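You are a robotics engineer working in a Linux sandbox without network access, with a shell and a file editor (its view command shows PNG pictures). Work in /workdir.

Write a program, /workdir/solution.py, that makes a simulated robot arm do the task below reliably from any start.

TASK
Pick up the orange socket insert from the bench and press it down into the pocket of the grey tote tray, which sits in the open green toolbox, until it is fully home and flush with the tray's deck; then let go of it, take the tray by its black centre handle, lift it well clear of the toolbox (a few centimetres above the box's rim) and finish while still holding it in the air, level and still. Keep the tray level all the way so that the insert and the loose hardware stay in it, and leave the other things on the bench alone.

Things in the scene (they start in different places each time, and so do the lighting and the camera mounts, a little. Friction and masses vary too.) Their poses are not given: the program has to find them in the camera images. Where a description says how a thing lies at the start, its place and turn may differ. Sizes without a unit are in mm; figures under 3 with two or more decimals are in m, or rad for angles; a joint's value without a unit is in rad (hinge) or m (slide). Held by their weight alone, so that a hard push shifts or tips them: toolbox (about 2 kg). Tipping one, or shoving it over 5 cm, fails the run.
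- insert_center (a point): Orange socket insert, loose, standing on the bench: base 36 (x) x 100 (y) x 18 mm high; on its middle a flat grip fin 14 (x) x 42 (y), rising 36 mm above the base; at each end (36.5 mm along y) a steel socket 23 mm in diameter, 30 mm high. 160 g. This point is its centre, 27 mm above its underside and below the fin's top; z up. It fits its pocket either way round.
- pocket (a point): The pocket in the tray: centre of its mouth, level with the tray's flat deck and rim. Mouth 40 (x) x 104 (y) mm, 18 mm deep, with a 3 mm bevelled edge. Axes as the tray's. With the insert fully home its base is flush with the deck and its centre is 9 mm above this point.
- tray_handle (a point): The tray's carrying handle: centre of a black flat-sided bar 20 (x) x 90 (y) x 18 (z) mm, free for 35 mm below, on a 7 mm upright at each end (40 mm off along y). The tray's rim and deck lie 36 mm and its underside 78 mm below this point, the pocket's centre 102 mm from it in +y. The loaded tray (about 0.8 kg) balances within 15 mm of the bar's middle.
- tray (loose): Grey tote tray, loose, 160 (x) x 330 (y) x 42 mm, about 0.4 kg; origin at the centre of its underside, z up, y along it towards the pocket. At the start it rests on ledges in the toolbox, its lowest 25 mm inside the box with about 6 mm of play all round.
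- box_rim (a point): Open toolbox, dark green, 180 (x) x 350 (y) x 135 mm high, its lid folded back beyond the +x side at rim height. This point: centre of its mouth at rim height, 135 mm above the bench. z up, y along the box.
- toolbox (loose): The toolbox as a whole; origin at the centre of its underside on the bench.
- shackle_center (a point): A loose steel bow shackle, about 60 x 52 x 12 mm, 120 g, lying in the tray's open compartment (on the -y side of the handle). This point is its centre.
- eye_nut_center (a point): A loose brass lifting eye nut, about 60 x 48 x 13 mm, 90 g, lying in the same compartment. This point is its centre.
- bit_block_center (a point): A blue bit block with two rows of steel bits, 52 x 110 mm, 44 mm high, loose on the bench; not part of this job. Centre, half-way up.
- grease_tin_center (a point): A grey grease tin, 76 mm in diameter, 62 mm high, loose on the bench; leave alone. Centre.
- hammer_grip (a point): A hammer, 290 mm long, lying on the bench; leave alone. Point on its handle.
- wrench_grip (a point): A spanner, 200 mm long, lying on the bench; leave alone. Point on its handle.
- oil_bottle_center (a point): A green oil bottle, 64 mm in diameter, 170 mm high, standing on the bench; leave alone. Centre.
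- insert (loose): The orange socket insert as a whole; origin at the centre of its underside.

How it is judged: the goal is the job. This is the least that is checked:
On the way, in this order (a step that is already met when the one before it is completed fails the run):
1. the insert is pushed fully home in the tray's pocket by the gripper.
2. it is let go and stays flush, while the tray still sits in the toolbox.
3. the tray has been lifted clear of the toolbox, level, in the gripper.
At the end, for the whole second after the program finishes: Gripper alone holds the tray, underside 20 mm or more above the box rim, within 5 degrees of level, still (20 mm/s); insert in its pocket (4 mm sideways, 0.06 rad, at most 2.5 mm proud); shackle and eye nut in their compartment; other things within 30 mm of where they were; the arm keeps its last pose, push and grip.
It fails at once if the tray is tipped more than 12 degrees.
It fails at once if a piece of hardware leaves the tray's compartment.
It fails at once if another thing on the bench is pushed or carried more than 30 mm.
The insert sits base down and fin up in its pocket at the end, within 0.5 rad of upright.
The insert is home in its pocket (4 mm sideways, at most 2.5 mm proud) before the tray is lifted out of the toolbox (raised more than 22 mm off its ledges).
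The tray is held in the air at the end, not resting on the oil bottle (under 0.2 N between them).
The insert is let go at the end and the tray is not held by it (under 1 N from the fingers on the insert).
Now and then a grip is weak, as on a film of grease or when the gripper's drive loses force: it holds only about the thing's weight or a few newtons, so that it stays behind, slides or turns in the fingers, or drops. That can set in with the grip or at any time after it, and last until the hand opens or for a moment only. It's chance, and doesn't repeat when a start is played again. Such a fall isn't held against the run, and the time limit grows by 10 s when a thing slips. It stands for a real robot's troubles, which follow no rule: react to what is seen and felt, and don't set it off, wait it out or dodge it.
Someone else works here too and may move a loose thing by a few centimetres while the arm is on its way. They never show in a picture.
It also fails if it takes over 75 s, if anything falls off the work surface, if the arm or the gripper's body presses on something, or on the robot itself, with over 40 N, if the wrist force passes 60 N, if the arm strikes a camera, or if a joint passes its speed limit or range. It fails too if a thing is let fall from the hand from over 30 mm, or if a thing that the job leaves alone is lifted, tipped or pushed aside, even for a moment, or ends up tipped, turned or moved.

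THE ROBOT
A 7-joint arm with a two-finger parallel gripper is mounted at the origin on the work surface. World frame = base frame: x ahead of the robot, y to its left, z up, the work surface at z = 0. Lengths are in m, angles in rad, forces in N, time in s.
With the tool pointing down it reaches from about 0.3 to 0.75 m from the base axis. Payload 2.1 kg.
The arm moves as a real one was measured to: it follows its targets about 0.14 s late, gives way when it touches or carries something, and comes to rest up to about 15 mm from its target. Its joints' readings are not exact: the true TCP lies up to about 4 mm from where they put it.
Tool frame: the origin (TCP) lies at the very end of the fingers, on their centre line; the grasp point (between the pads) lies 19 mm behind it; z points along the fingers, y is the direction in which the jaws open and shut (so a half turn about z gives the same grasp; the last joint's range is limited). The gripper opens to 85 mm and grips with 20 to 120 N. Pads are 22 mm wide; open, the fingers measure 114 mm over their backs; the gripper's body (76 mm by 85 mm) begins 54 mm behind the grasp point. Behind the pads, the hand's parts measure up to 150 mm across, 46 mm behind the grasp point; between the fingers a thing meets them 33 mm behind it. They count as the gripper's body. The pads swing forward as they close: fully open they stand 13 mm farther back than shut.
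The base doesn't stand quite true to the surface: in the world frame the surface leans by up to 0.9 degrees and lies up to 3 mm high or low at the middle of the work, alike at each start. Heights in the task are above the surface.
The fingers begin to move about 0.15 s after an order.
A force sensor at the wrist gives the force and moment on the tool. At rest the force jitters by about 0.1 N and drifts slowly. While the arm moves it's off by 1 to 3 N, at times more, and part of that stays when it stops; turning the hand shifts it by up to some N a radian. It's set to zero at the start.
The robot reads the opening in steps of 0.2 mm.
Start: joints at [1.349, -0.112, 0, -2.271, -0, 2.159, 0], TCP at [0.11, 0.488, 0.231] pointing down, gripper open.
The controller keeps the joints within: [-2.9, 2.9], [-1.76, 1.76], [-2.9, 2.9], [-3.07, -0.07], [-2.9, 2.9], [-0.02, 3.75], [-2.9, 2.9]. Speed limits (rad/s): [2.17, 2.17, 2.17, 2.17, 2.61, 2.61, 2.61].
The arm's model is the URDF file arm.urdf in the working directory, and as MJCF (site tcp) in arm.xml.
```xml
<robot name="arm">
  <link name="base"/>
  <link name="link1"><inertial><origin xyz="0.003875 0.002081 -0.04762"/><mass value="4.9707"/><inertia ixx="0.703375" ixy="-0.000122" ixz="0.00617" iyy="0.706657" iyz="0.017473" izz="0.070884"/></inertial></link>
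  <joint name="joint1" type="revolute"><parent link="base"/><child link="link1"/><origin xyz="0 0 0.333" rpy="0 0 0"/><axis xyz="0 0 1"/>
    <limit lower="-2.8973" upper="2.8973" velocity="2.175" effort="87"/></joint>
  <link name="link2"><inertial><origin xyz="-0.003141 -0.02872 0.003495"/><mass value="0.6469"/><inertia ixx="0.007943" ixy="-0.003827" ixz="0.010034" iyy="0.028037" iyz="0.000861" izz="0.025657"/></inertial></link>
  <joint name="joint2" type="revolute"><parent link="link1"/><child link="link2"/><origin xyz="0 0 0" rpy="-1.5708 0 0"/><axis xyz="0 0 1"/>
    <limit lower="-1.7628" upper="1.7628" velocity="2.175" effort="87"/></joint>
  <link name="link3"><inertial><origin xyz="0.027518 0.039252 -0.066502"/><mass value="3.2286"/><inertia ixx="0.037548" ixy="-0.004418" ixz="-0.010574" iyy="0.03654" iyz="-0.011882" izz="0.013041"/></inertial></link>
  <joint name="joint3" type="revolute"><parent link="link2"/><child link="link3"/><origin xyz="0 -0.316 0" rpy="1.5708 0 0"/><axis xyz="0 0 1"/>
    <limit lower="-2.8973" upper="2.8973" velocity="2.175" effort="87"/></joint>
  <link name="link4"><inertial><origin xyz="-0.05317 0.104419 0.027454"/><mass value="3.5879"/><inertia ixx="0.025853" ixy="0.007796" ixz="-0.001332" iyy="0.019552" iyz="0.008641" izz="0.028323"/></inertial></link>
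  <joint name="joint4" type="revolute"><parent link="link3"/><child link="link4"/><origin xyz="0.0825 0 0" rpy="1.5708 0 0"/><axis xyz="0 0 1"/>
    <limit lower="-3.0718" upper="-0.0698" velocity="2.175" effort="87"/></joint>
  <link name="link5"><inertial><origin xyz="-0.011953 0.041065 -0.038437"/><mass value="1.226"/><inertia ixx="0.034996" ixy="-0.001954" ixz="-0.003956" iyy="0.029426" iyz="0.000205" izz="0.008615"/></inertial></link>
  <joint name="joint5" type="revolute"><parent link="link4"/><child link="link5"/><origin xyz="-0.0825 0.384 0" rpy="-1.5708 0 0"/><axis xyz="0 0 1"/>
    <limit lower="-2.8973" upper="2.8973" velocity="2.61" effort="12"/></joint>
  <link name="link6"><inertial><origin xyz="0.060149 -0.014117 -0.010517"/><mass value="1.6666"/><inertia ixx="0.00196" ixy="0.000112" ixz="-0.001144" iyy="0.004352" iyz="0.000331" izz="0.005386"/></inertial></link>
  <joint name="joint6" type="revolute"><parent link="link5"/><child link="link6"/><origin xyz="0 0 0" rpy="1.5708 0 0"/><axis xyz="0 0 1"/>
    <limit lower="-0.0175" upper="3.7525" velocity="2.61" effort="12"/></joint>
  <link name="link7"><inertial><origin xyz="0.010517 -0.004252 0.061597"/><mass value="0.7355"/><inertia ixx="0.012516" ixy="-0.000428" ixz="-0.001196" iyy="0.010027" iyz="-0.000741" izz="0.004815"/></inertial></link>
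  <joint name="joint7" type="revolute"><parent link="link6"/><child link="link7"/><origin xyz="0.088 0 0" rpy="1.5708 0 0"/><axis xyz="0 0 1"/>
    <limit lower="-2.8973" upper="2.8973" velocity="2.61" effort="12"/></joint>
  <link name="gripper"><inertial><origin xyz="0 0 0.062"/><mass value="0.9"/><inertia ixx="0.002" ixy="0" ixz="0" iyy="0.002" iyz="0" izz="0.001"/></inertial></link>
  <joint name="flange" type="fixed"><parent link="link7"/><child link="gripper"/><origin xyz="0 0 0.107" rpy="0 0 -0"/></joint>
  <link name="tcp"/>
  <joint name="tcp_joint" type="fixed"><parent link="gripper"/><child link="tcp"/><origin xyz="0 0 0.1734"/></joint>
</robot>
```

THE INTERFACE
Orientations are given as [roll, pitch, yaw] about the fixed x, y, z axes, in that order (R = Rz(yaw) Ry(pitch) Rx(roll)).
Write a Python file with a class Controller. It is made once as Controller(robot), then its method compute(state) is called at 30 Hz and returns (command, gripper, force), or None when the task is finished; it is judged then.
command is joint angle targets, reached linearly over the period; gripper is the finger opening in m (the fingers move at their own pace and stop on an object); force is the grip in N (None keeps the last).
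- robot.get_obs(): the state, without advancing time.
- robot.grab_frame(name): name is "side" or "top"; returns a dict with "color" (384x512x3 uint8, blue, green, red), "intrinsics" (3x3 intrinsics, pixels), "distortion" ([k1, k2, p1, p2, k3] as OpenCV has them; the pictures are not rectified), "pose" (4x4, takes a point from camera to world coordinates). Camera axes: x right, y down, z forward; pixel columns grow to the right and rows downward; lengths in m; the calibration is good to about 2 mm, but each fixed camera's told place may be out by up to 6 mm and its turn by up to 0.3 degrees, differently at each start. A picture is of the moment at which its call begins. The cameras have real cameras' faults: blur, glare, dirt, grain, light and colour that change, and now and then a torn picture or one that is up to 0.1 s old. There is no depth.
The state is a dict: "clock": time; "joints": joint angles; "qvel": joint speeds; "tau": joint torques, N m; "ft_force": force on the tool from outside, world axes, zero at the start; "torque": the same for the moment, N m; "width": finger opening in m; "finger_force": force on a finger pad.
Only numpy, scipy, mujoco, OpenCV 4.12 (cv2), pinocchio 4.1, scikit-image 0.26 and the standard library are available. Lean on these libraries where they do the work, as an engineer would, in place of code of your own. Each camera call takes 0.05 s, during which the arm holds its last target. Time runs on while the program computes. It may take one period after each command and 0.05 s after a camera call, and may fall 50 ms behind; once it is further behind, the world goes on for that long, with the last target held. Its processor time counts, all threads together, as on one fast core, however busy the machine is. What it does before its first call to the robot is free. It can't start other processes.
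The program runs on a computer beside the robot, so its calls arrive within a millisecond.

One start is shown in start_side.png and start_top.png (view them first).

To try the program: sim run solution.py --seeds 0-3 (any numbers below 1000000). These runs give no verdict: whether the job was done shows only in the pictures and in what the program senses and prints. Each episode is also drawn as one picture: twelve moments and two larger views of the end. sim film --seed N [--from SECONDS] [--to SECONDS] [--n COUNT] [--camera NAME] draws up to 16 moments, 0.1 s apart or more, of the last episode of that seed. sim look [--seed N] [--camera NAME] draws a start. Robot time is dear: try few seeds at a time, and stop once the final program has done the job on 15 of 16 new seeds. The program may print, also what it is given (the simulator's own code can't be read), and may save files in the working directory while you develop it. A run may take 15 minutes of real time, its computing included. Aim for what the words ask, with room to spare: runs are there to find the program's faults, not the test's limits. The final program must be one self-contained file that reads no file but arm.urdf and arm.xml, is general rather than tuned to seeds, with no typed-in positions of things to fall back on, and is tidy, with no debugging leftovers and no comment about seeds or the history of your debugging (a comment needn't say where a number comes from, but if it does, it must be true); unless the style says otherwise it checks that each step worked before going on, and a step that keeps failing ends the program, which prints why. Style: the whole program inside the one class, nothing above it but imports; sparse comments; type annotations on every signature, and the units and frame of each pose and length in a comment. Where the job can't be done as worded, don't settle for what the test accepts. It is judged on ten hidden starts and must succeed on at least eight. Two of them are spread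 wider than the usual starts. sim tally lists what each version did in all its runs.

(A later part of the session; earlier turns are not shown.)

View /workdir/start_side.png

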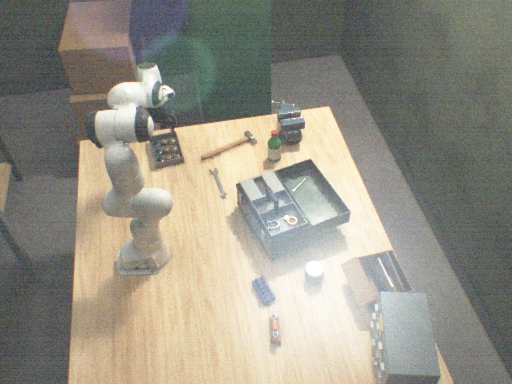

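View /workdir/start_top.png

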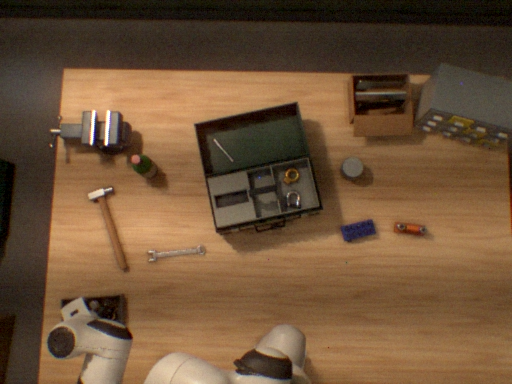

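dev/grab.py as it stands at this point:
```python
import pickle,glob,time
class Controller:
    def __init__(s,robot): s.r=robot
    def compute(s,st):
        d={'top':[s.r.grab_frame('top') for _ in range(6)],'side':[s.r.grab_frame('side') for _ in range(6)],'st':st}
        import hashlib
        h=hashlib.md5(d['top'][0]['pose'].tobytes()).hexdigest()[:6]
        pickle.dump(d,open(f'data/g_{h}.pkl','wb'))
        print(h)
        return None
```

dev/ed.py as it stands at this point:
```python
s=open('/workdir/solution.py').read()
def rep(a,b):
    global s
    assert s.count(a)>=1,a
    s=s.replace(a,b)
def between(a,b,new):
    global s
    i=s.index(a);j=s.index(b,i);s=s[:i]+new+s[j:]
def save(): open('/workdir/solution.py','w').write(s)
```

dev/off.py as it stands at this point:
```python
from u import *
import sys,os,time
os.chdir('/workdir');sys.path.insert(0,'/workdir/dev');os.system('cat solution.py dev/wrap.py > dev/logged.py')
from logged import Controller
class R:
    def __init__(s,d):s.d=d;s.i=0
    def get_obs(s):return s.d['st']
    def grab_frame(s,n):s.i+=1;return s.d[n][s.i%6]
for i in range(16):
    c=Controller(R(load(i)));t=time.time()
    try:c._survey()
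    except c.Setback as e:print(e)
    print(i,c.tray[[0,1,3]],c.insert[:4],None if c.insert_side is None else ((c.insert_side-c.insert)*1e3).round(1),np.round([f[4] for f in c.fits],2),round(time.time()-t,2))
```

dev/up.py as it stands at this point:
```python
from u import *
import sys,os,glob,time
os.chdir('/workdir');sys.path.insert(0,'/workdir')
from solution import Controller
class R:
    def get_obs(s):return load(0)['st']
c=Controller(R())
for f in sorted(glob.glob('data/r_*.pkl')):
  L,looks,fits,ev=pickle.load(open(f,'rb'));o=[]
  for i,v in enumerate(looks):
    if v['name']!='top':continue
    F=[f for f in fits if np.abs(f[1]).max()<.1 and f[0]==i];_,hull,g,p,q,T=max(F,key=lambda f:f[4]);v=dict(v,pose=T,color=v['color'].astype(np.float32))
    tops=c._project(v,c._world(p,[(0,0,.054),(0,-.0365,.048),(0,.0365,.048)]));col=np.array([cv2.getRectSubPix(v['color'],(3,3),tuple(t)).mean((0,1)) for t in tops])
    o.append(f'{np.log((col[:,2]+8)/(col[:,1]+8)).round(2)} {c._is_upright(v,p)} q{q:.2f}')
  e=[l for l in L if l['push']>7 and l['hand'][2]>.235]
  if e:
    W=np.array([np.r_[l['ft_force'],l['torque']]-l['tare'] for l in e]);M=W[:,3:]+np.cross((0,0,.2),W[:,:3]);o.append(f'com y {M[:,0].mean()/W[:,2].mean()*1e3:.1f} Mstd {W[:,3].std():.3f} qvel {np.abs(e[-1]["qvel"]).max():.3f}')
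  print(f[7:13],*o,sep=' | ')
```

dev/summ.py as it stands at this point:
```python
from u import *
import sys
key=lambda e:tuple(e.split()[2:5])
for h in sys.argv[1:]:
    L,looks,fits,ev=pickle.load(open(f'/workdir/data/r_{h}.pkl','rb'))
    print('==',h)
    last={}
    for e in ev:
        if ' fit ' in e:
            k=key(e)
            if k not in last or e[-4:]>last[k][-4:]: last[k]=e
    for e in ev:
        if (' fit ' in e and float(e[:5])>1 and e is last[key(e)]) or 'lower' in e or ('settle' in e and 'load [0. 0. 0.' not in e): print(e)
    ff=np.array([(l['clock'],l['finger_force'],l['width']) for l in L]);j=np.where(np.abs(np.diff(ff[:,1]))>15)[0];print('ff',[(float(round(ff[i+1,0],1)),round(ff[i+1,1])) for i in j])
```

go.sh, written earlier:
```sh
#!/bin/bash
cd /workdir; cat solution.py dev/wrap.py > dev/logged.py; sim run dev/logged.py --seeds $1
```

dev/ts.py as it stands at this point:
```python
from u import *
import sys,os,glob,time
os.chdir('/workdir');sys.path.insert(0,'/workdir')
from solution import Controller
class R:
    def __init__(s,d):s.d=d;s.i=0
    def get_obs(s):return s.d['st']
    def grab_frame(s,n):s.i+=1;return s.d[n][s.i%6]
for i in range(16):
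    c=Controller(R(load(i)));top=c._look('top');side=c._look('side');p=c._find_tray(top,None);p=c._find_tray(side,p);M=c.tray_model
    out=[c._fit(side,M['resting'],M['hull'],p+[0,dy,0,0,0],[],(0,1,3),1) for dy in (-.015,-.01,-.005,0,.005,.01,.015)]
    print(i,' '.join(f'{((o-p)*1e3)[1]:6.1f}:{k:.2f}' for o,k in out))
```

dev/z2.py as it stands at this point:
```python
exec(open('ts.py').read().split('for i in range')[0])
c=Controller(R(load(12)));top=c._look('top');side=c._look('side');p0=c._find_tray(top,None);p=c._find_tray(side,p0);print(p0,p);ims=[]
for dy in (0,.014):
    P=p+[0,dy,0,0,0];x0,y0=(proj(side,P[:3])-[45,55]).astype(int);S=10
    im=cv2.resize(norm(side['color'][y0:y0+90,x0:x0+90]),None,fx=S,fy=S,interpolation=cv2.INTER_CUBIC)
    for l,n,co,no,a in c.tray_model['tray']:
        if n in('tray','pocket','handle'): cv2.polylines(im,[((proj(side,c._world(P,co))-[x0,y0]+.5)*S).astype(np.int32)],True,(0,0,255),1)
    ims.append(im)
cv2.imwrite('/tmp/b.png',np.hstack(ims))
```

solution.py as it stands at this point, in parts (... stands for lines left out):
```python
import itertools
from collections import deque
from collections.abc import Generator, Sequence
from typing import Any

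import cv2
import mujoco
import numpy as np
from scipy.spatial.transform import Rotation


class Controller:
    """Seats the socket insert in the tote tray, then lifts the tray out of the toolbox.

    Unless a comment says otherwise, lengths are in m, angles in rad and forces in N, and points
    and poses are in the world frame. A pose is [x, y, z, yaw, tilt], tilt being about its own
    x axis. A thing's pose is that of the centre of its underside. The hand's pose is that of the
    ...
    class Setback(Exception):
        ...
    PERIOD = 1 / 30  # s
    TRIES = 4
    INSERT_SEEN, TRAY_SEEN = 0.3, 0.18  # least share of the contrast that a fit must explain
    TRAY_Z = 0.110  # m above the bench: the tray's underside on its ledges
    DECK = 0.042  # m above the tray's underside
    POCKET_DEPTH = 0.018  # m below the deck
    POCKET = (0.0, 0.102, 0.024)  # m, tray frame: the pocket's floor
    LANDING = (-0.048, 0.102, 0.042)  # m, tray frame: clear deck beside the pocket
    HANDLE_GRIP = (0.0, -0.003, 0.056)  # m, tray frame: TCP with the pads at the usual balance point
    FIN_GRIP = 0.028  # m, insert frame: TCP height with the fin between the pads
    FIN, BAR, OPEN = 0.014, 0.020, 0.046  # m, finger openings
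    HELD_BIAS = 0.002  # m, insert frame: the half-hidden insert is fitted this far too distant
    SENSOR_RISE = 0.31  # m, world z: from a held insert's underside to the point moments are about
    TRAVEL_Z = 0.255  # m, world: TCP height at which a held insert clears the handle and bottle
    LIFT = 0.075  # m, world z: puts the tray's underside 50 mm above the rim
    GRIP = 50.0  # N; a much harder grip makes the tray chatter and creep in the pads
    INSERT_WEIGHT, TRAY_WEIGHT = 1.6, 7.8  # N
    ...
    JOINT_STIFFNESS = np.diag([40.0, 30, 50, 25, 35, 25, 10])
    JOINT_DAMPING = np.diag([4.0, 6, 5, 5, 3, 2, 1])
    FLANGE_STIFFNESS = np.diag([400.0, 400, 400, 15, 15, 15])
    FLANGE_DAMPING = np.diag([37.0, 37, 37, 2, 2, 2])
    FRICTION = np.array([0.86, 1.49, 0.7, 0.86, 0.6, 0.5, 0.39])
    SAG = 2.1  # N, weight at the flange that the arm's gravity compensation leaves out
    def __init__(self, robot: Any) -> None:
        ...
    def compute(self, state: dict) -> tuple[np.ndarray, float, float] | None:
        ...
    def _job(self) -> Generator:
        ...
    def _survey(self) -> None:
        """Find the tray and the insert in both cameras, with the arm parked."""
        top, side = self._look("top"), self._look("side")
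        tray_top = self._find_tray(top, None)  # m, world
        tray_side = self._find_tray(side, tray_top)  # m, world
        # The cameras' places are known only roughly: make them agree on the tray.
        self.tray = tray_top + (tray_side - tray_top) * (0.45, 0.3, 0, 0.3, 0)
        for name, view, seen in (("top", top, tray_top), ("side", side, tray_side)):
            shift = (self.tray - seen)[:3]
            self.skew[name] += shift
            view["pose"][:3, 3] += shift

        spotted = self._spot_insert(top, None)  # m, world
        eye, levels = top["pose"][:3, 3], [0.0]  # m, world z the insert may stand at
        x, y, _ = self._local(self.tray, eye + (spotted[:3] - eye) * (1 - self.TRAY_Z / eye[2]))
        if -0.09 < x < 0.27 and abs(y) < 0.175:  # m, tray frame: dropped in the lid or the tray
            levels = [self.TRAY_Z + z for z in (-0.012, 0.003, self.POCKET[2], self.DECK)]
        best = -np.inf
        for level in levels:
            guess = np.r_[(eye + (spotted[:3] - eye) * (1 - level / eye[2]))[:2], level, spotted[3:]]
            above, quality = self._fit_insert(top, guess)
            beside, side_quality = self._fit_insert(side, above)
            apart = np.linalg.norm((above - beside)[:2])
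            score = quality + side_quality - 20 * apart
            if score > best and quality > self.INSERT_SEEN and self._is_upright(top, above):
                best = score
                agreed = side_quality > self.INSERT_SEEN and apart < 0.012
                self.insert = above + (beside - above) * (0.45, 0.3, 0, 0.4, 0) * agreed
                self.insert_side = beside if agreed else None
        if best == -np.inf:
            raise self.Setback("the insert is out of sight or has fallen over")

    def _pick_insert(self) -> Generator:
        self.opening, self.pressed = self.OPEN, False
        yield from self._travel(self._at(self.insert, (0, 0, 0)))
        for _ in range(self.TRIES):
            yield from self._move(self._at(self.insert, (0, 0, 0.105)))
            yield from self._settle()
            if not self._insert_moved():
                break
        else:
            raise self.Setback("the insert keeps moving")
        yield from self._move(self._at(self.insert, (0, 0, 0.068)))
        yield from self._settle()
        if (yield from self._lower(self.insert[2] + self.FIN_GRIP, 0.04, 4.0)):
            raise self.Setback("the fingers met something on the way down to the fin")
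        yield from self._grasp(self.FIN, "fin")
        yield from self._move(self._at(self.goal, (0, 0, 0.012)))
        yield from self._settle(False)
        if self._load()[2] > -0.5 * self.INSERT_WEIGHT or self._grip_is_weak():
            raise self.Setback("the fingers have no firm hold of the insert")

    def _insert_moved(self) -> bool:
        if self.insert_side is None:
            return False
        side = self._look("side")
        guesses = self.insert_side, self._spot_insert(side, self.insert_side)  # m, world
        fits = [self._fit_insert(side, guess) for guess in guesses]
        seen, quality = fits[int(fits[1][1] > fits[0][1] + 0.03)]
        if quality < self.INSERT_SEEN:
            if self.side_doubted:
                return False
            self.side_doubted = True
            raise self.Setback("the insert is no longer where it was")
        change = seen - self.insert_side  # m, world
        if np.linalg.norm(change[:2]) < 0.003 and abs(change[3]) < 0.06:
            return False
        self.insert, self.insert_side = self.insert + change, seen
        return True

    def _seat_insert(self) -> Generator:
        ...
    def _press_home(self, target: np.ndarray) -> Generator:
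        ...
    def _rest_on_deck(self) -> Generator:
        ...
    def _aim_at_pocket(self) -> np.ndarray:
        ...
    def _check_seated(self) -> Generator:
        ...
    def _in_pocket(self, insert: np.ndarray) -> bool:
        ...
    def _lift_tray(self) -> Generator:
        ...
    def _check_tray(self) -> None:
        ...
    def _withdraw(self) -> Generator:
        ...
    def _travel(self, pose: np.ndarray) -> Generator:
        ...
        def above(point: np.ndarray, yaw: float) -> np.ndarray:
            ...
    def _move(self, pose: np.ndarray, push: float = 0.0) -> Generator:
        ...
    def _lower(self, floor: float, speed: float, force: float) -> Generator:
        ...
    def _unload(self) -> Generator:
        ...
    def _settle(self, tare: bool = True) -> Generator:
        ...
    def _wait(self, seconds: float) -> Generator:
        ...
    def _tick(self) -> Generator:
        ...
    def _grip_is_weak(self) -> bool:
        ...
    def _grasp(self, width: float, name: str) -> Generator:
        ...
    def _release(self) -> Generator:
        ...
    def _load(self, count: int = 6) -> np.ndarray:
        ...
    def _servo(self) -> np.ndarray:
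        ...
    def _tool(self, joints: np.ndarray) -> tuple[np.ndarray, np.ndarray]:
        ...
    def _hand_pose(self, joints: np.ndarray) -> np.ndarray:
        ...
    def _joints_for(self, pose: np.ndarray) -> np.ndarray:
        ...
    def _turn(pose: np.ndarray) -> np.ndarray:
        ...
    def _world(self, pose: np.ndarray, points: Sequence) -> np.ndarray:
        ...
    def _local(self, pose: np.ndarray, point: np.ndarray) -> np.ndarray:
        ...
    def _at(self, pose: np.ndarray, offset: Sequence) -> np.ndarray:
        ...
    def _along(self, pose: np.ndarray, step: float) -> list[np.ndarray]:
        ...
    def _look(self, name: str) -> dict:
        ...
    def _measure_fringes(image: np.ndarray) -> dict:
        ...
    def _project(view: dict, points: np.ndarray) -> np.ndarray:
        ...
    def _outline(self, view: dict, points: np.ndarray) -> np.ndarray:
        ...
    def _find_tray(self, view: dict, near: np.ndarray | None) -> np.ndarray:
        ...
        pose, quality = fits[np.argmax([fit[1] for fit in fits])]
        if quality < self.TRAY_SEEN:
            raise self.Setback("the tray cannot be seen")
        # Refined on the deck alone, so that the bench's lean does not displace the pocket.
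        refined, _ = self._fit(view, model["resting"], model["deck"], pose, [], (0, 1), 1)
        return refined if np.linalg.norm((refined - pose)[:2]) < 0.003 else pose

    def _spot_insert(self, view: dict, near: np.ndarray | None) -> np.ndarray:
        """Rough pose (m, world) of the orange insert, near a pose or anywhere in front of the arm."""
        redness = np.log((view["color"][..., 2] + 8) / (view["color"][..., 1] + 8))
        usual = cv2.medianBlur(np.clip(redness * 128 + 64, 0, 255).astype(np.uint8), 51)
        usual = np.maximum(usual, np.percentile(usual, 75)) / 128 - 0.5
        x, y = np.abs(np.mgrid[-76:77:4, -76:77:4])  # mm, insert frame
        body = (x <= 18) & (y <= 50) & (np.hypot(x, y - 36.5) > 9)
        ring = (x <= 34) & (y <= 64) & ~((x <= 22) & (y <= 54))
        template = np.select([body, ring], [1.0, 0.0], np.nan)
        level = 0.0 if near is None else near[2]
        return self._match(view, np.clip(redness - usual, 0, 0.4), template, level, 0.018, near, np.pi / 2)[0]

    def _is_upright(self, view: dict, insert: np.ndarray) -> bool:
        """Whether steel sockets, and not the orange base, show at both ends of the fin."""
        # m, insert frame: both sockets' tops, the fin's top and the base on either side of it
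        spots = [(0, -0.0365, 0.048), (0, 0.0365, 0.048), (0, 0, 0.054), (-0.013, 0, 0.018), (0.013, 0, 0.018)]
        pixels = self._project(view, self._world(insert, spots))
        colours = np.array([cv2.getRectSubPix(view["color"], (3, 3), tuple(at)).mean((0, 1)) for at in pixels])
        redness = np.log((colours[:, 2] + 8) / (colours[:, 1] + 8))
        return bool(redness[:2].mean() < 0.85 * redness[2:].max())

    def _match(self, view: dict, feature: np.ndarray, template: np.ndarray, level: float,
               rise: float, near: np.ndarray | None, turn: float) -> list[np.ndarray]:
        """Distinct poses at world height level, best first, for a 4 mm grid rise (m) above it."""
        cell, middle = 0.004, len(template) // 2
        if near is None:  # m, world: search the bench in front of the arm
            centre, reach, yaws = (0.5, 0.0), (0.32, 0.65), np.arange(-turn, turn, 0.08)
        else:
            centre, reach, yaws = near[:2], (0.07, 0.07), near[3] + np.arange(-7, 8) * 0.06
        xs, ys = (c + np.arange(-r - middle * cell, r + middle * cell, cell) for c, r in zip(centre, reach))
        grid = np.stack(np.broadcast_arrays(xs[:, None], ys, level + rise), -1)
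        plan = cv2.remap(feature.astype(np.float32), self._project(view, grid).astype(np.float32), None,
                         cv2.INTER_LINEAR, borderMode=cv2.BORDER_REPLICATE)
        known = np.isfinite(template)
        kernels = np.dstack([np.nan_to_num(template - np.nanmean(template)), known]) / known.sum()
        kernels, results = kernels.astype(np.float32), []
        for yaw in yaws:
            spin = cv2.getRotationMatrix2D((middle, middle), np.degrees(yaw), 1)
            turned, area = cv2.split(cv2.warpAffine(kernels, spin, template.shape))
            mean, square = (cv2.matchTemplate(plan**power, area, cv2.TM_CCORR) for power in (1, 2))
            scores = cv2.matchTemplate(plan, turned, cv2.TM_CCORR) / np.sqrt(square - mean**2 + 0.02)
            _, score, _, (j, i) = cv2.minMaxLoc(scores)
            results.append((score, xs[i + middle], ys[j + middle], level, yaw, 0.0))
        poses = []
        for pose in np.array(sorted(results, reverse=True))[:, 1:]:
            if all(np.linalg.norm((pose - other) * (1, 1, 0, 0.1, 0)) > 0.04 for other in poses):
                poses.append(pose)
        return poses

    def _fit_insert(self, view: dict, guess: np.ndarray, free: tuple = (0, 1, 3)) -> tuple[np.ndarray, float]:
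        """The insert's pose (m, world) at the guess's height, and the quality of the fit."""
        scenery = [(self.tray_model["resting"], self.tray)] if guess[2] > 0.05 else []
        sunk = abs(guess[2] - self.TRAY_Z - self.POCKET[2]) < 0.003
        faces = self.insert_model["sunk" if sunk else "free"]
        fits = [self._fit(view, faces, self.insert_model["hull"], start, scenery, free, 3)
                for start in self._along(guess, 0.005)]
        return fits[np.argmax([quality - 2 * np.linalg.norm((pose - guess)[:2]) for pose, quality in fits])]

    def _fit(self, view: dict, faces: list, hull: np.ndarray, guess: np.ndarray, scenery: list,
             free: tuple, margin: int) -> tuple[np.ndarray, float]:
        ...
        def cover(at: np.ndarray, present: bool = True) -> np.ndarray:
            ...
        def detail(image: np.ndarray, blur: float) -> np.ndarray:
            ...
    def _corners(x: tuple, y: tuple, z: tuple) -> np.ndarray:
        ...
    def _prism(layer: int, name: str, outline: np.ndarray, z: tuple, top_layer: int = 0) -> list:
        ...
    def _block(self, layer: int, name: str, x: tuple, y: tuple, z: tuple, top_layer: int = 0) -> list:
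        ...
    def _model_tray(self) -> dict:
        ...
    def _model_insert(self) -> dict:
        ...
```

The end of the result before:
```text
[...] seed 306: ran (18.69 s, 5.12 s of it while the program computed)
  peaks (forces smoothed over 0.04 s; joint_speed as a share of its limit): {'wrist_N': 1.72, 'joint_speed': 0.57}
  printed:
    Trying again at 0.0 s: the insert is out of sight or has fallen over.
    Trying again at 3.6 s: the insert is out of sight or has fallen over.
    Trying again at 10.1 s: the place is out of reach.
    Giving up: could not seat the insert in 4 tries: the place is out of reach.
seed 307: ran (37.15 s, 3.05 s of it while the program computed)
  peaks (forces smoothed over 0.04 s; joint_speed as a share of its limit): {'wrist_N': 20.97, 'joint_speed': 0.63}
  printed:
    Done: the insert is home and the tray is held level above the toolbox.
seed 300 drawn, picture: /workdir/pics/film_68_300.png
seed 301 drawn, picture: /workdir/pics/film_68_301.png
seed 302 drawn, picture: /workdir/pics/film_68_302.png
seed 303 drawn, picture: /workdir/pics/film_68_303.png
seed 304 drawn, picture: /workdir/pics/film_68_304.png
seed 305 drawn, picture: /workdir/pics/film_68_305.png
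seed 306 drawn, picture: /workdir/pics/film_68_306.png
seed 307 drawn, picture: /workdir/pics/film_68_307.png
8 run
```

```bash
cd /workdir; h=$(sim run dev/grab.py --seeds 306 | grep -A1 printed | tail -1 | tr -d ' '); mv data/g_$h.pkl data/s16.pkl; mkdir -p looks; for s in $(seq 1000 1119); do f=$(sim look --seed $s --camera top | cut -d' ' -f2); mv $f looks/$s.png; done; cd dev; cat > d306.py <<'E'
exec(open('ts.py').read().split('for i in range')[0])
c=Controller(R(load(16)));top=c._look('top');c.tray=c._find_tray(top,None);p=c._spot_insert(top,None);print(c.tray,p,c._fit_insert(top,p))
red=np.log((top['color'][...,2]+8)/(top['color'][...,1]+8));us=cv2.medianBlur(np.clip(red*128+64,0,255).astype(np.uint8),51);us=np.maximum(us,np.percentile(us,75))/128-.5
im=top['color'].astype(np.uint8);cv2.circle(im,tuple(c._project(top,p[:3]).astype(int)),20,(0,255,0))
cv2.imwrite('/tmp/b.png',cv2.resize(np.hstack([im,np.dstack([(np.clip(red-us,0,.4)*630).astype(np.uint8)]*3)]),None,fx=1.8,fy=1.8))
E
python d306.py
```

View /tmp/b.png

```text
[0.6126 0.1187 0.11   0.239  0.    ] [ 0.732   0.646   0.     -1.5708  0.    ] (array([ 0.7325,  0.6441,  0.    , -1.5666,  0.    ]), 0.28221739659464484)
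```

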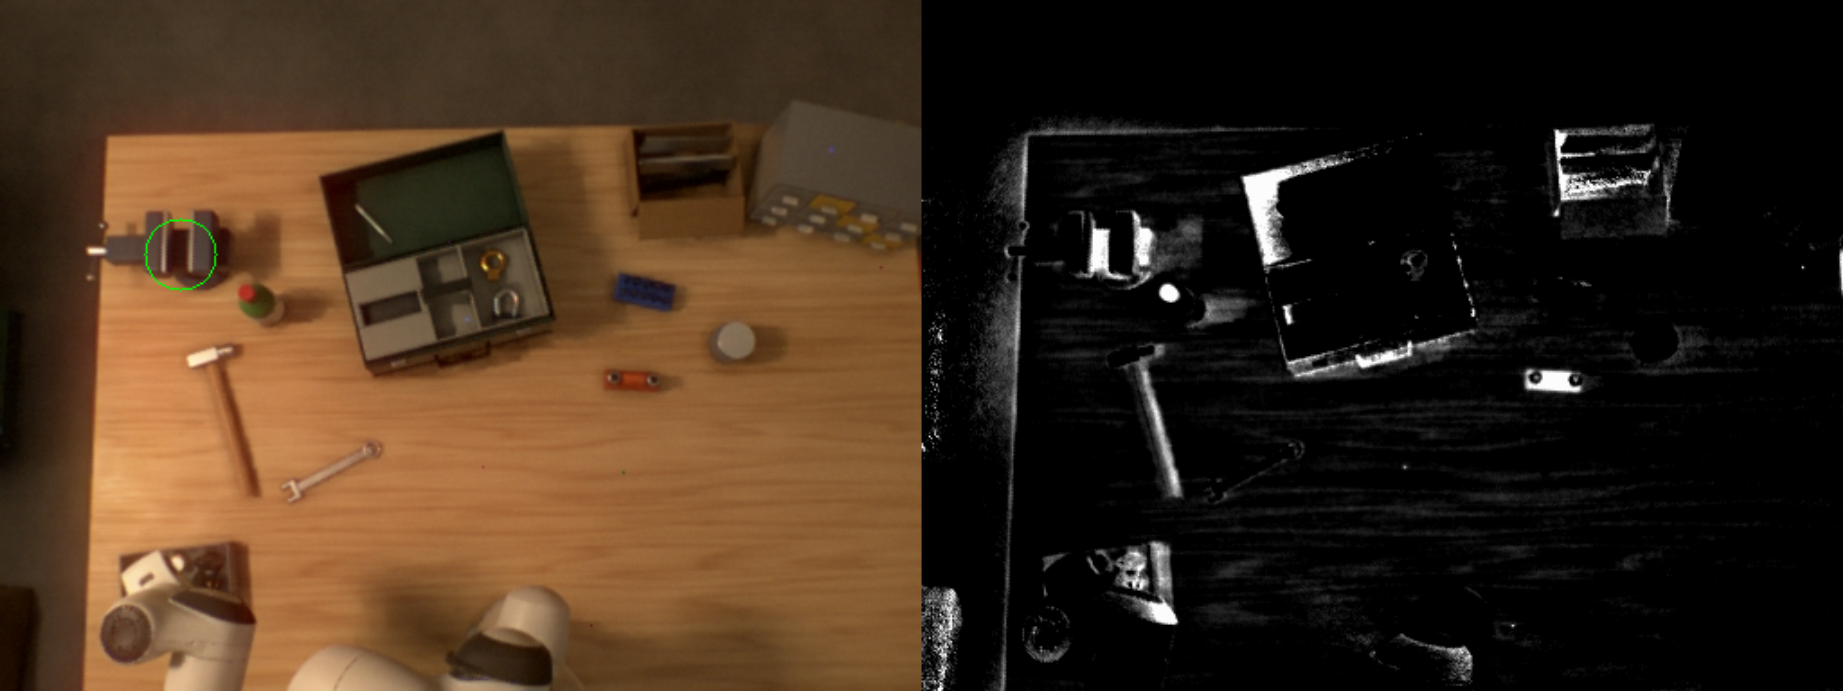

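```bash
cd /workdir/dev; python - <<'E'
from ed import *
between("        spotted = self._spot_insert(top","    def _pick_insert",'''        best = -np.inf
        for spotted in self._spot_insert(top, None):
            for guess in self._resting_places(top, spotted):
                above, quality = self._fit_insert(top, guess)
                beside, side_quality = self._fit_insert(side, above)
                apart = np.linalg.norm((above - beside)[:2])  # m, world
                score = quality + side_quality - 20 * apart
                if score > best and quality > self.INSERT_SEEN and self._is_upright(top, above):
                    best = score
                    agreed = side_quality > self.INSERT_SEEN and apart < 0.012
                    self.insert = above + (beside - above) * (0.45, 0.3, 0, 0.4, 0) * agreed
                    self.insert_side = beside if agreed else None
            if best > 0.9:
                break
        if best < 0.35:
            raise self.Setback("the insert is out of sight or has fallen over")

    def _resting_places(self, view: dict, spotted: np.ndarray) -> list[np.ndarray]:
        """Poses (m, world) at which an insert could stand on the sight line to a pose on the bench."""
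        def at_level(level: float) -> np.ndarray:
            eye = view["pose"][:3, 3]
            return np.r_[eye + (spotted[:3] - eye) * (1 - level / eye[2]), spotted[3:]]

        x, y, _ = self._local(self.tray, at_level(self.TRAY_Z)[:3])  # m, tray frame
        if -0.09 < x < 0.27 and abs(y) < 0.175:  # dropped in the lid, a compartment, the pocket or on the deck
            return [at_level(self.TRAY_Z + z) for z in (-0.012, 0.003, self.POCKET[2], self.DECK)]
        return [spotted]

''')
rep("self._spot_insert(side, self.insert_side)  #","self._spot_insert(side, self.insert_side)[0]  #")
between("    def _spot_insert(","        x, y = np.abs(np.mgrid[-76",'''    def _spot_insert(self, view: dict, near: np.ndarray | None) -> list[np.ndarray]:
        """Likely poses (m, world) of the orange insert, near a pose or anywhere in front of the arm."""
        _, green, red = cv2.split(view["color"] + 8)
        redness = np.log(red / green)
        usual = cv2.medianBlur(np.clip(redness * 128 + 64, 0, 255).astype(np.uint8), 51)
        usual = np.maximum(usual, np.percentile(usual, 75)) / 128 - 0.5
        lit = np.minimum(1, 2 * red / np.percentile(red, 75))  # glare tints dark places red
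        orange = np.clip(redness - usual, 0, 0.4) * lit**2
''')
rep("np.clip(redness - usual, 0, 0.4), template, level, 0.018, near, np.pi / 2)[0]","orange, template, level, 0.018, near, np.pi / 2)")
between("        kernels, results = ","    def _fit_insert",'''        kernels, scores = kernels.astype(np.float32), []
        for yaw in yaws:
            spin = cv2.getRotationMatrix2D((middle, middle), np.degrees(yaw), 1)
            turned, area = cv2.split(cv2.warpAffine(kernels, spin, template.shape))
            mean, square = (cv2.matchTemplate(plan**power, area, cv2.TM_CCORR) for power in (1, 2))
            scores.append(cv2.matchTemplate(plan, turned, cv2.TM_CCORR) / np.sqrt(square - mean**2 + 0.02))
        peaks = peak_local_max(np.max(scores, 0), min_distance=10, num_peaks=4, exclude_border=False)
        if not len(peaks):
            raise self.Setback("a camera's picture is blank")
        best = np.argmax(scores, 0)
        return [np.array([xs[i + middle], ys[j + middle], level, yaws[best[i, j]], 0]) for i, j in peaks]

''')
rep("import Rotation\n","import Rotation\nfrom skimage.feature import peak_local_max\n")
save()
E
sed -i 's/range(16)/range(17)/' off.py; OMP_NUM_THREADS=1 python off.py | grep -v '^ ' | cut -c1-90
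cat > many.py <<'E'
exec(open('ts.py').read().split('for i in range')[0])
from multiprocessing import Pool
D=[load(i) for i in range(16)];T=np.mean([d['top'][0]['pose'] for d in D],0);U,_,Vt=np.linalg.svd(T[:3,:3]);T[:3,:3]=U@Vt
def one(f):
    im=cv2.imread(f);c=Controller(R({'st':D[0]['st'],'top':[dict(D[0]['top'][0],color=im,pose=T)]*6}));top=c._look('top');Q=[];of=c._fit
    def fit(*a):
        r=of(*a);Q.append(r[1]);return r
    c._fit=fit
    try:c.tray=c._find_tray(top,None)
    except c.Setback: return f,None
    tq=max(Q[:-1]);n=len(Q);r=[c._fit_insert(top,p) for p in c._spot_insert(top,None)];up=[c._is_upright(top,p) for p,q in r]
    p=r[0][0];x,y=np.clip(c._project(top,p[:3]+[0,0,.02])-22,0,[468,340]).astype(int);a=cv2.resize(norm(im[y:y+44,x:x+44]),(110,110))
    return f,(c.tray,tq,n,r,up,a)
out=Pool(4).map(one,sorted(glob.glob('looks/*.png')))
print('no tray',[f for f,o in out if o is None]);out=[(f,o) for f,o in out if o]
Tr=np.array([o[0] for f,o in out]);I=np.array([o[3][0][0] for f,o in out]);print(Tr.min(0),Tr.max(0),I.min(0),I.max(0),np.hypot(I[:,0],I[:,1]).max())
print('tray q',np.sort([o[1] for f,o in out])[:6],'extra',sum(o[2]>6 for f,o in out));print('ins q',np.sort([o[3][0][1] for f,o in out])[:8],'not upright',[f for f,o in out if not o[4][0]])
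print('false q',np.sort([q for f,o in out for (p,q),u in zip(o[3][1:],o[4][1:]) if u])[-8:])
cv2.imwrite('/tmp/b.png',mont([o[5] for f,o in out],15))
E
OMP_NUM_THREADS=1 python many.py
```

View /tmp/b.png

```text
0 [ 0.5785  0.1814 -0.2505] [ 0.6082 -0.3001  0.     -0.1811] [-0.4 -3.2  0.   4.5  0. ] [
1 [0.4783 0.0588 0.2655] [ 0.4894 -0.331   0.     -0.1039] [-0.3 -2.1  0.  -1.5  0. ] [0.2
2 [ 0.5823  0.1426 -0.2747] [ 0.4527 -0.3921  0.     -0.0356] [  0.9  -2.6   0.  -15.9   0
3 [0.567  0.0187 0.0427] [ 0.5667 -0.2526  0.     -0.4462] [0.  0.6 0.  4.7 0. ] [0.25 0.2
4 [ 0.5358  0.0751 -0.2625] [ 0.4745 -0.3572  0.     -0.1186] [ 1.8 -3.6  0.  10.4  0. ] [
5 [ 0.5186  0.2092 -0.2964] [ 0.5747 -0.1314  0.     -0.4182] [ 1.5 -3.2  0.  22.7  0. ] [
6 [ 0.6092  0.1588 -0.0775] [ 0.4903 -0.2887  0.     -0.3209] [-0.8 -1.3  0.  -2.3  0. ] [
7 [ 0.5882  0.0433 -0.1601] [ 0.4919 -0.3261  0.      0.5236] [-0.4 -1.   0.  -9.7  0. ] [
8 [ 0.6393  0.0172 -0.0395] [ 0.5006 -0.3836  0.      0.1187] [ 0.8  0.6  0.  -0.3  0. ] [
9 [0.6346 0.1701 0.0558] [ 0.5739 -0.4232  0.     -0.0108] [ 2.2 -4.3  0.   0.9  0. ] [0.2
10 [ 0.6515  0.0945 -0.2116] [ 0.6273 -0.3324  0.      0.1359] [ 0.7 -5.2  0.   5.3  0. ] 
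11 [ 0.599   0.1284 -0.2862] [ 0.4186 -0.2936  0.      0.0994] [-1.  -3.   0.   2.4  0. ] 
12 [ 0.462   0.2636 -0.1984] [ 0.4447 -0.1411  0.     -0.2401] [ 2.2 -0.8  0.   5.   0. ] 
13 [ 0.5058  0.1636 -0.1503] [ 0.5441 -0.2378  0.      0.063 ] [-0.4 -2.1  0.  -0.7  0. ] 
14 [0.4878 0.0468 0.0753] [ 0.4217 -0.3707  0.     -0.4446] [ 0.1 -0.2  0.  -9.8  0. ] [0.
15 [0.504  0.1338 0.103 ] [ 0.3677 -0.2768  0.     -0.6057] [ -0.    0.    0.  -13.5   0. 
16 [0.608  0.1179 0.237 ] [ 0.4628 -0.2234  0.     -0.0781] [ 0.1 -3.2  0.   7.9  0. ] [0.
no tray []
[ 0.4285 -0.0546  0.11   -0.3161  0.    ] [0.6773 0.2764 0.11   0.3118 0.    ] [ 0.3074 -0.5282  0.     -1.0798  0.    ] [0.6954 0.4879 0.     0.8994 0.    ] 0.845721396967922
tray q [0.2839 0.3002 0.3002 0.3034 0.305  0.3059] extra 1
ins q [0.1852 0.2056 0.2536 0.4537 0.4809 0.4845 0.5092 0.5107] not upright []
false q [0.4757 0.4936 0.4998 0.5123 0.5149 0.5275 0.5467 0.5588]
```

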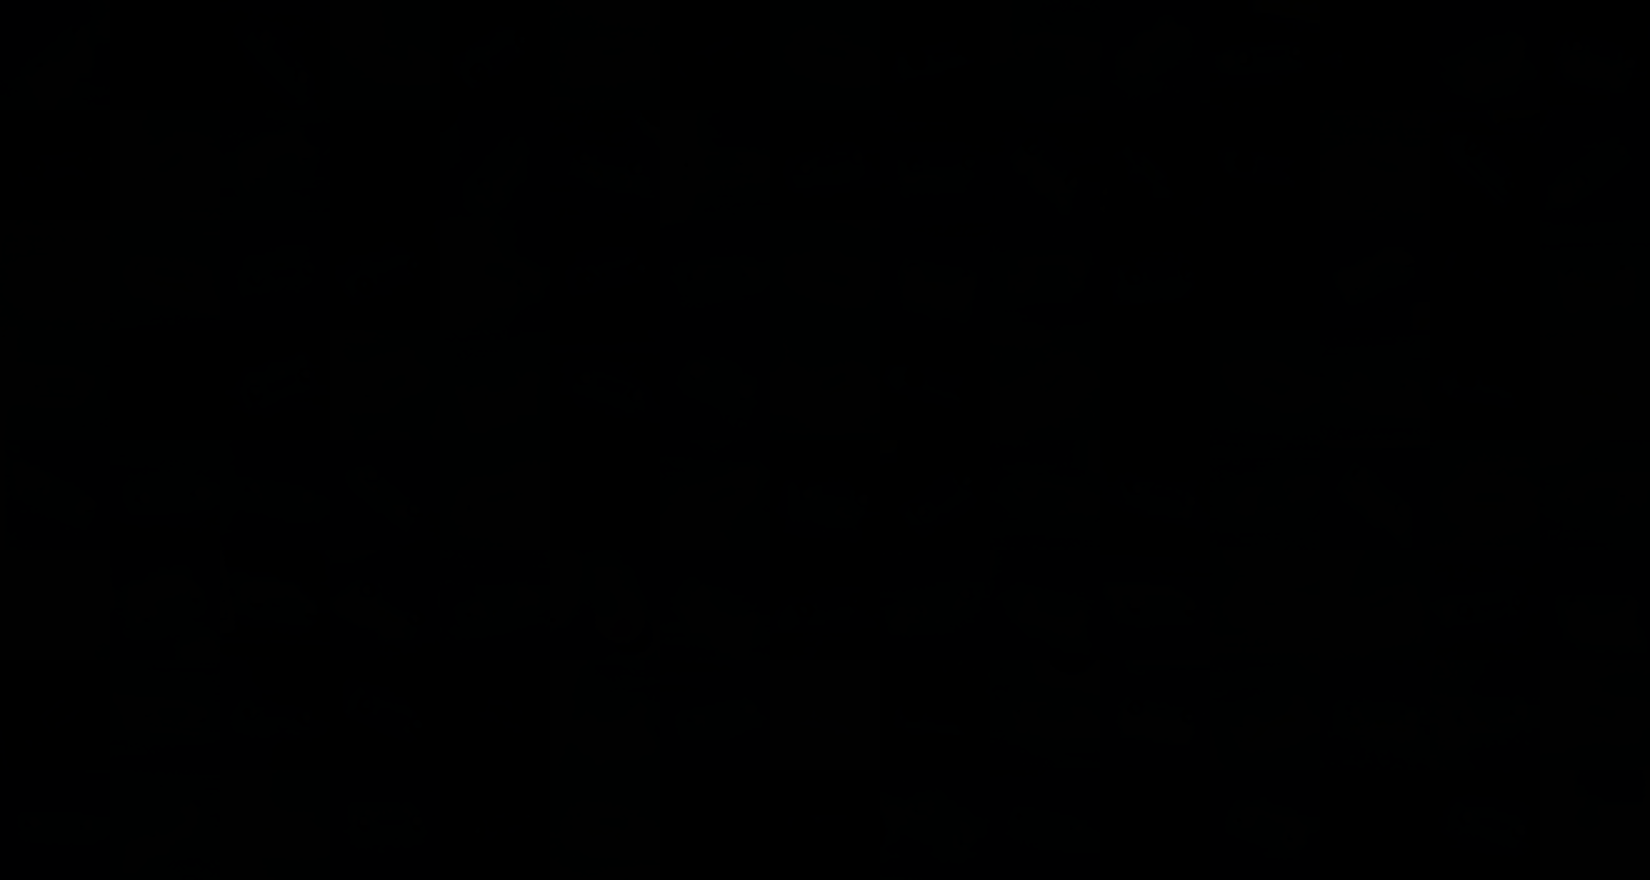

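```bash
cd /workdir/dev; sed -i 's/norm(im\[y:y+44,x:x+44\])/norm(im[y:y+44,x:x+44].astype(float))/' many.py; cat >> many.py <<'E'
c=Controller(R(D[0]));v=dict(D[0]['top'][0],pose=T);A=[]
def tile(f,p,q,k):
    im=cv2.imread(f);x,y=np.clip(c._project(v,p[:3]+[0,0,.02])-22,0,[468,340]).astype(int);a=cv2.resize(norm(im[y:y+44,x:x+44].astype(float)),(110,110));cv2.putText(a,f'{k} {q:.2f}',(2,12),0,.45,(255,255,255),1);return a
for f,o in out:
    if o[3][0][1]<.3: A+=[tile(f,p,q,k) for k,(p,q) in enumerate(o[3])]+[o[5]*0];print(f,[(p[:2].round(2),round(q,2)) for p,q in o[3]])
A+=[o[5]*0]*(-len(A)%15)
A+=[tile(f,p,q,k) for q,f,k,p in sorted([(q,f,k,p) for f,o in out for k,((p,q),u) in enumerate(zip(o[3],o[4])) if u and k and o[3][0][1]>.3],key=lambda x:-x[0])[:15]]
cv2.imwrite('/tmp/b.png',mont([o[5] for f,o in out]+A,15))
E
OMP_NUM_THREADS=1 python many.py | tail -3
```

View /tmp/b.png

```text
looks/1080.png [(array([0.7 , 0.48]), 0.19), (array([ 0.56, -0.4 ]), 0.53), (array([ 0.82, -0.26]), 0.23), (array([ 0.78, -0.45]), 0.14)]
looks/1115.png [(array([0.65, 0.45]), 0.25), (array([ 0.47, -0.46]), 0.56), (array([ 0.79, -0.46]), 0.16), (array([ 0.79, -0.28]), 0.24)]
looks/1119.png [(array([0.69, 0.49]), 0.21), (array([ 0.52, -0.49]), 0.55), (array([0.54, 0.1 ]), 0.19), (array([0.36, 0.54]), 0.3)]
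```

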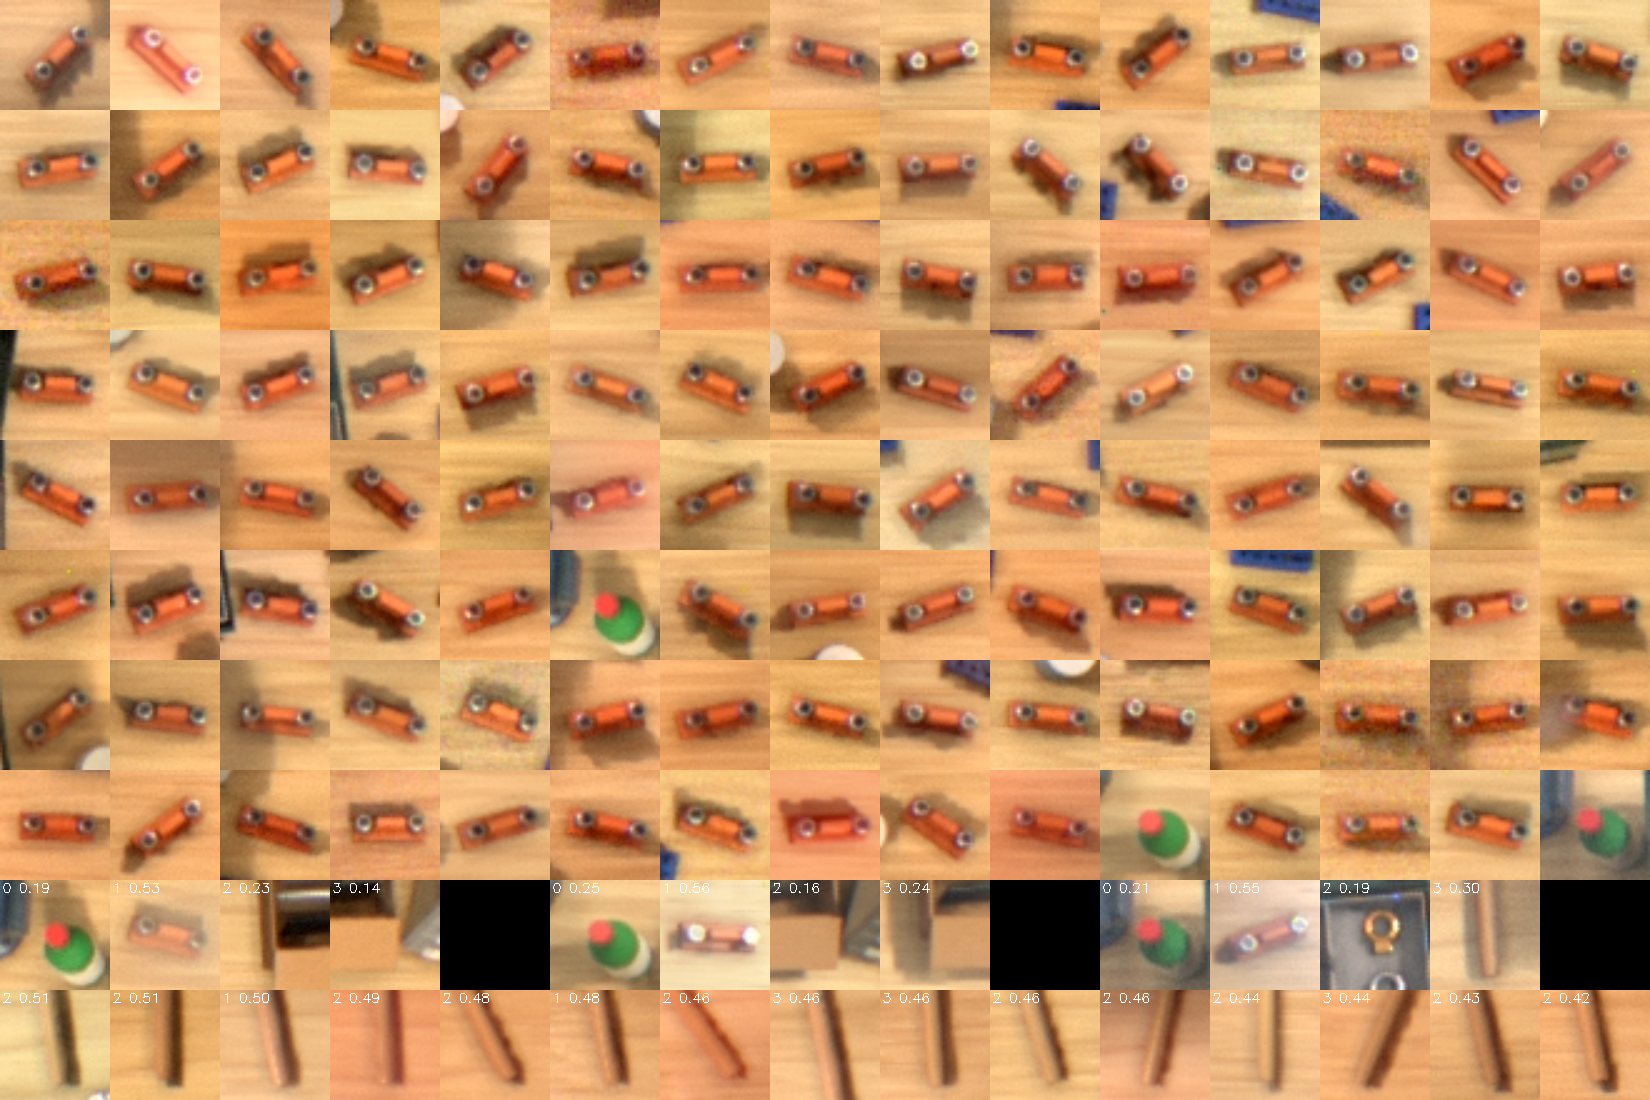

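```bash
cd /workdir/dev; cat >> many.py <<'E'
def feat(f,p):
    im=cv2.imread(f).astype(np.float32);sp=[(0,-.0365,.048),(0,.0365,.048),(0,0,.054),(-.013,0,.018),(.013,0,.018)]
    col=np.array([cv2.getRectSubPix(im,(3,3),tuple(a)).mean((0,1)) for a in c._project(v,c._world(p,sp))])+8
    rg,rb=np.log(col[:,2]/col[:,1]),np.log(col[:,2]/col[:,0])
    return rg[2:].max()-rg[:2].max(),rb[2:].max()-rb[:2].max(),rb[:2].max()/rb[2:].max(),rg[:2].max()/rg[2:].max(),rb[:2].max()/rb[2]
Tt=[];Ff=[]
for f,o in out:
    k=0 if o[3][0][1]>.3 else 1
    for j,(p,q) in enumerate(o[3]):
        if j==k:Tt.append(feat(f,p))
        elif q>.3:Ff.append(feat(f,p))
print(np.percentile(Tt,[0,1,3,50,97,99,100],axis=0).T);print(len(Ff));print(np.percentile(Ff,[0,1,3,50,97,99,100],axis=0).T)
E
OMP_NUM_THREADS=1 python many.py | tail -11
```

```text
[[0.2085 0.2282 0.2405 0.438  0.7046 0.809  0.8237]
 [0.3413 0.4016 0.5568 0.9542 1.4954 1.664  1.8529]
 [0.0268 0.0651 0.1005 0.2887 0.5059 0.5266 0.5674]
 [0.0302 0.0607 0.1267 0.3643 0.6632 0.7269 0.7498]
 [0.0268 0.0687 0.1403 0.3261 0.5517 0.5739 0.5866]]
92
[[-0.3218 -0.286  -0.1807  0.028   0.2562  0.2633  0.2729]
 [-0.3051 -0.242  -0.2241  0.0957  0.4476  0.6414  0.8877]
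 [-1.3842 -0.1535  0.5892  0.8839  1.2766  1.2848  1.2967]
 [ 0.5588  0.5604  0.5808  0.9266  1.2908  1.3282  1.3895]
 [-6.9048 -0.1991  0.9147  1.0302  1.2849  1.3127  1.3294]]
```

```bash
cd /workdir/dev; python - <<'E'
from ed import *
between('        """Whether steel sockets',"    def _match(",'''        """Whether grey steel sockets show at both ends of an orange fin, for a pose (m, world)."""
        tops = [(0, -0.0365, 0.048), (0, 0.0365, 0.048), (0, 0, 0.054)]  # m, insert frame
        pixels = self._project(view, self._world(insert, tops))
        colours = np.array([cv2.getRectSubPix(view["color"], (3, 3), tuple(at)).mean((0, 1)) for at in pixels])
        *sockets, fin = np.log((colours[:, 2] + 8) / (colours[:, 0] + 8))
        return bool(fin > 0.15 and max(sockets) < 0.75 * fin)

''')
rep('''            if best > 0.9:
                break
        if best < 0.35:
            raise self.Setback("the insert is out of sight or has fallen over")
''','''            if best > -np.inf:
                return
        raise self.Setback("the insert is out of sight or has fallen over")
''')
save()
E
sed -i '/^c=Controller(R(D\[0\]))/,$d' many.py; cat >> many.py <<'E'
ok=0
for f,o in out:
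    k=0 if o[3][0][1]>.3 else 1;acc=[j for j,((p,q),u) in enumerate(zip(o[3],o[4])) if q>.3 and u]
    ok+=acc==[k]
    if acc!=[k]:print(f,acc,k)
print('only the insert accepted',ok,'of',len(out))
E
OMP_NUM_THREADS=1 python many.py | tail -4; python up.py | grep False | cut -c1-150; OMP_NUM_THREADS=1 python off.py | grep -c "^[0-9].*0\.   *\] \["; awk 'length>120' ../solution.py; ./go.sh 306; ./go.sh 300 | tee /tmp/o1; python summ.py $(grep -o 'log ......' /tmp/o1 | cut -c5-) | grep settle | cut -c1-220
```

```text
tray q [0.2839 0.3002 0.3002 0.3034 0.305  0.3059] extra 1
ins q [0.1852 0.2056 0.2536 0.4537 0.4809 0.4845 0.5092 0.5107] not upright []
false q [0.2569 0.2575 0.2584 0.2589 0.276  0.5275 0.5467 0.5588]
only the insert accepted 120 of 120
90d7d4 | [0.33 0.09 0.11] True q0.54 | [0.49 0.49 0.5 ] False q0.46 | [0.5  0.49 0.51] False q0.46 | [0.46 0.46 0.47] False q0.43
0
seed 306: ran (35.27 s, 3.35 s of it while the program computed)
  peaks (forces smoothed over 0.04 s; joint_speed as a share of its limit): {'wrist_N': 20.57, 'joint_speed': 0.61}; upsets: ['insert was moved 31 mm at 3.7 s']
  printed:
    Done: the insert is home and the tray is held level above the toolbox.
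    log 0732e7
seed 306 drawn, picture: /workdir/pics/film_70_306.png
1 run
seed 300: ran (35.28 s, 3.07 s of it while the program computed)
  peaks (forces smoothed over 0.04 s; joint_speed as a share of its limit): {'wrist_N': 19.95, 'joint_speed': 0.67}; upsets: ['insert was moved 15 mm at 5.0 s']
  printed:
    Done: the insert is home and the tray is held level above the toolbox.
    log 6e7858
seed 300 drawn, picture: /workdir/pics/film_71_300.png
1 run
 11.2 settle [ 334.2 -258.    40.  -436.7    0. ] err [-0.4  0.3 -0.3 -0. ] [-0.42  2.06 -1.48  0.15  0.02  0.05] load [ 0.072 -0.039 -1.803  0.007  0.012 -0.011] w 0.013080000000000001 48.9
 31.3 settle [ 493.8   34.5  178.2 -152.     0. ] err [-0.4 -0.   0.3  0. ] [-0.89  1.96 -7.    0.2   0.07  0.06] load [-0.166 -0.115 -7.058  0.058  0.044 -0.   ] w 0.019402000000000003 49.0
 33.2 settle [ 494.3   34.6  241.  -152.     0. ] err [0.1 0.  0.1 0. ] [-0.84  1.95 -6.63  0.19  0.03  0.05] load [-0.118 -0.128 -6.688  0.055  0.003 -0.005] w 0.019402000000000003 49.0
```

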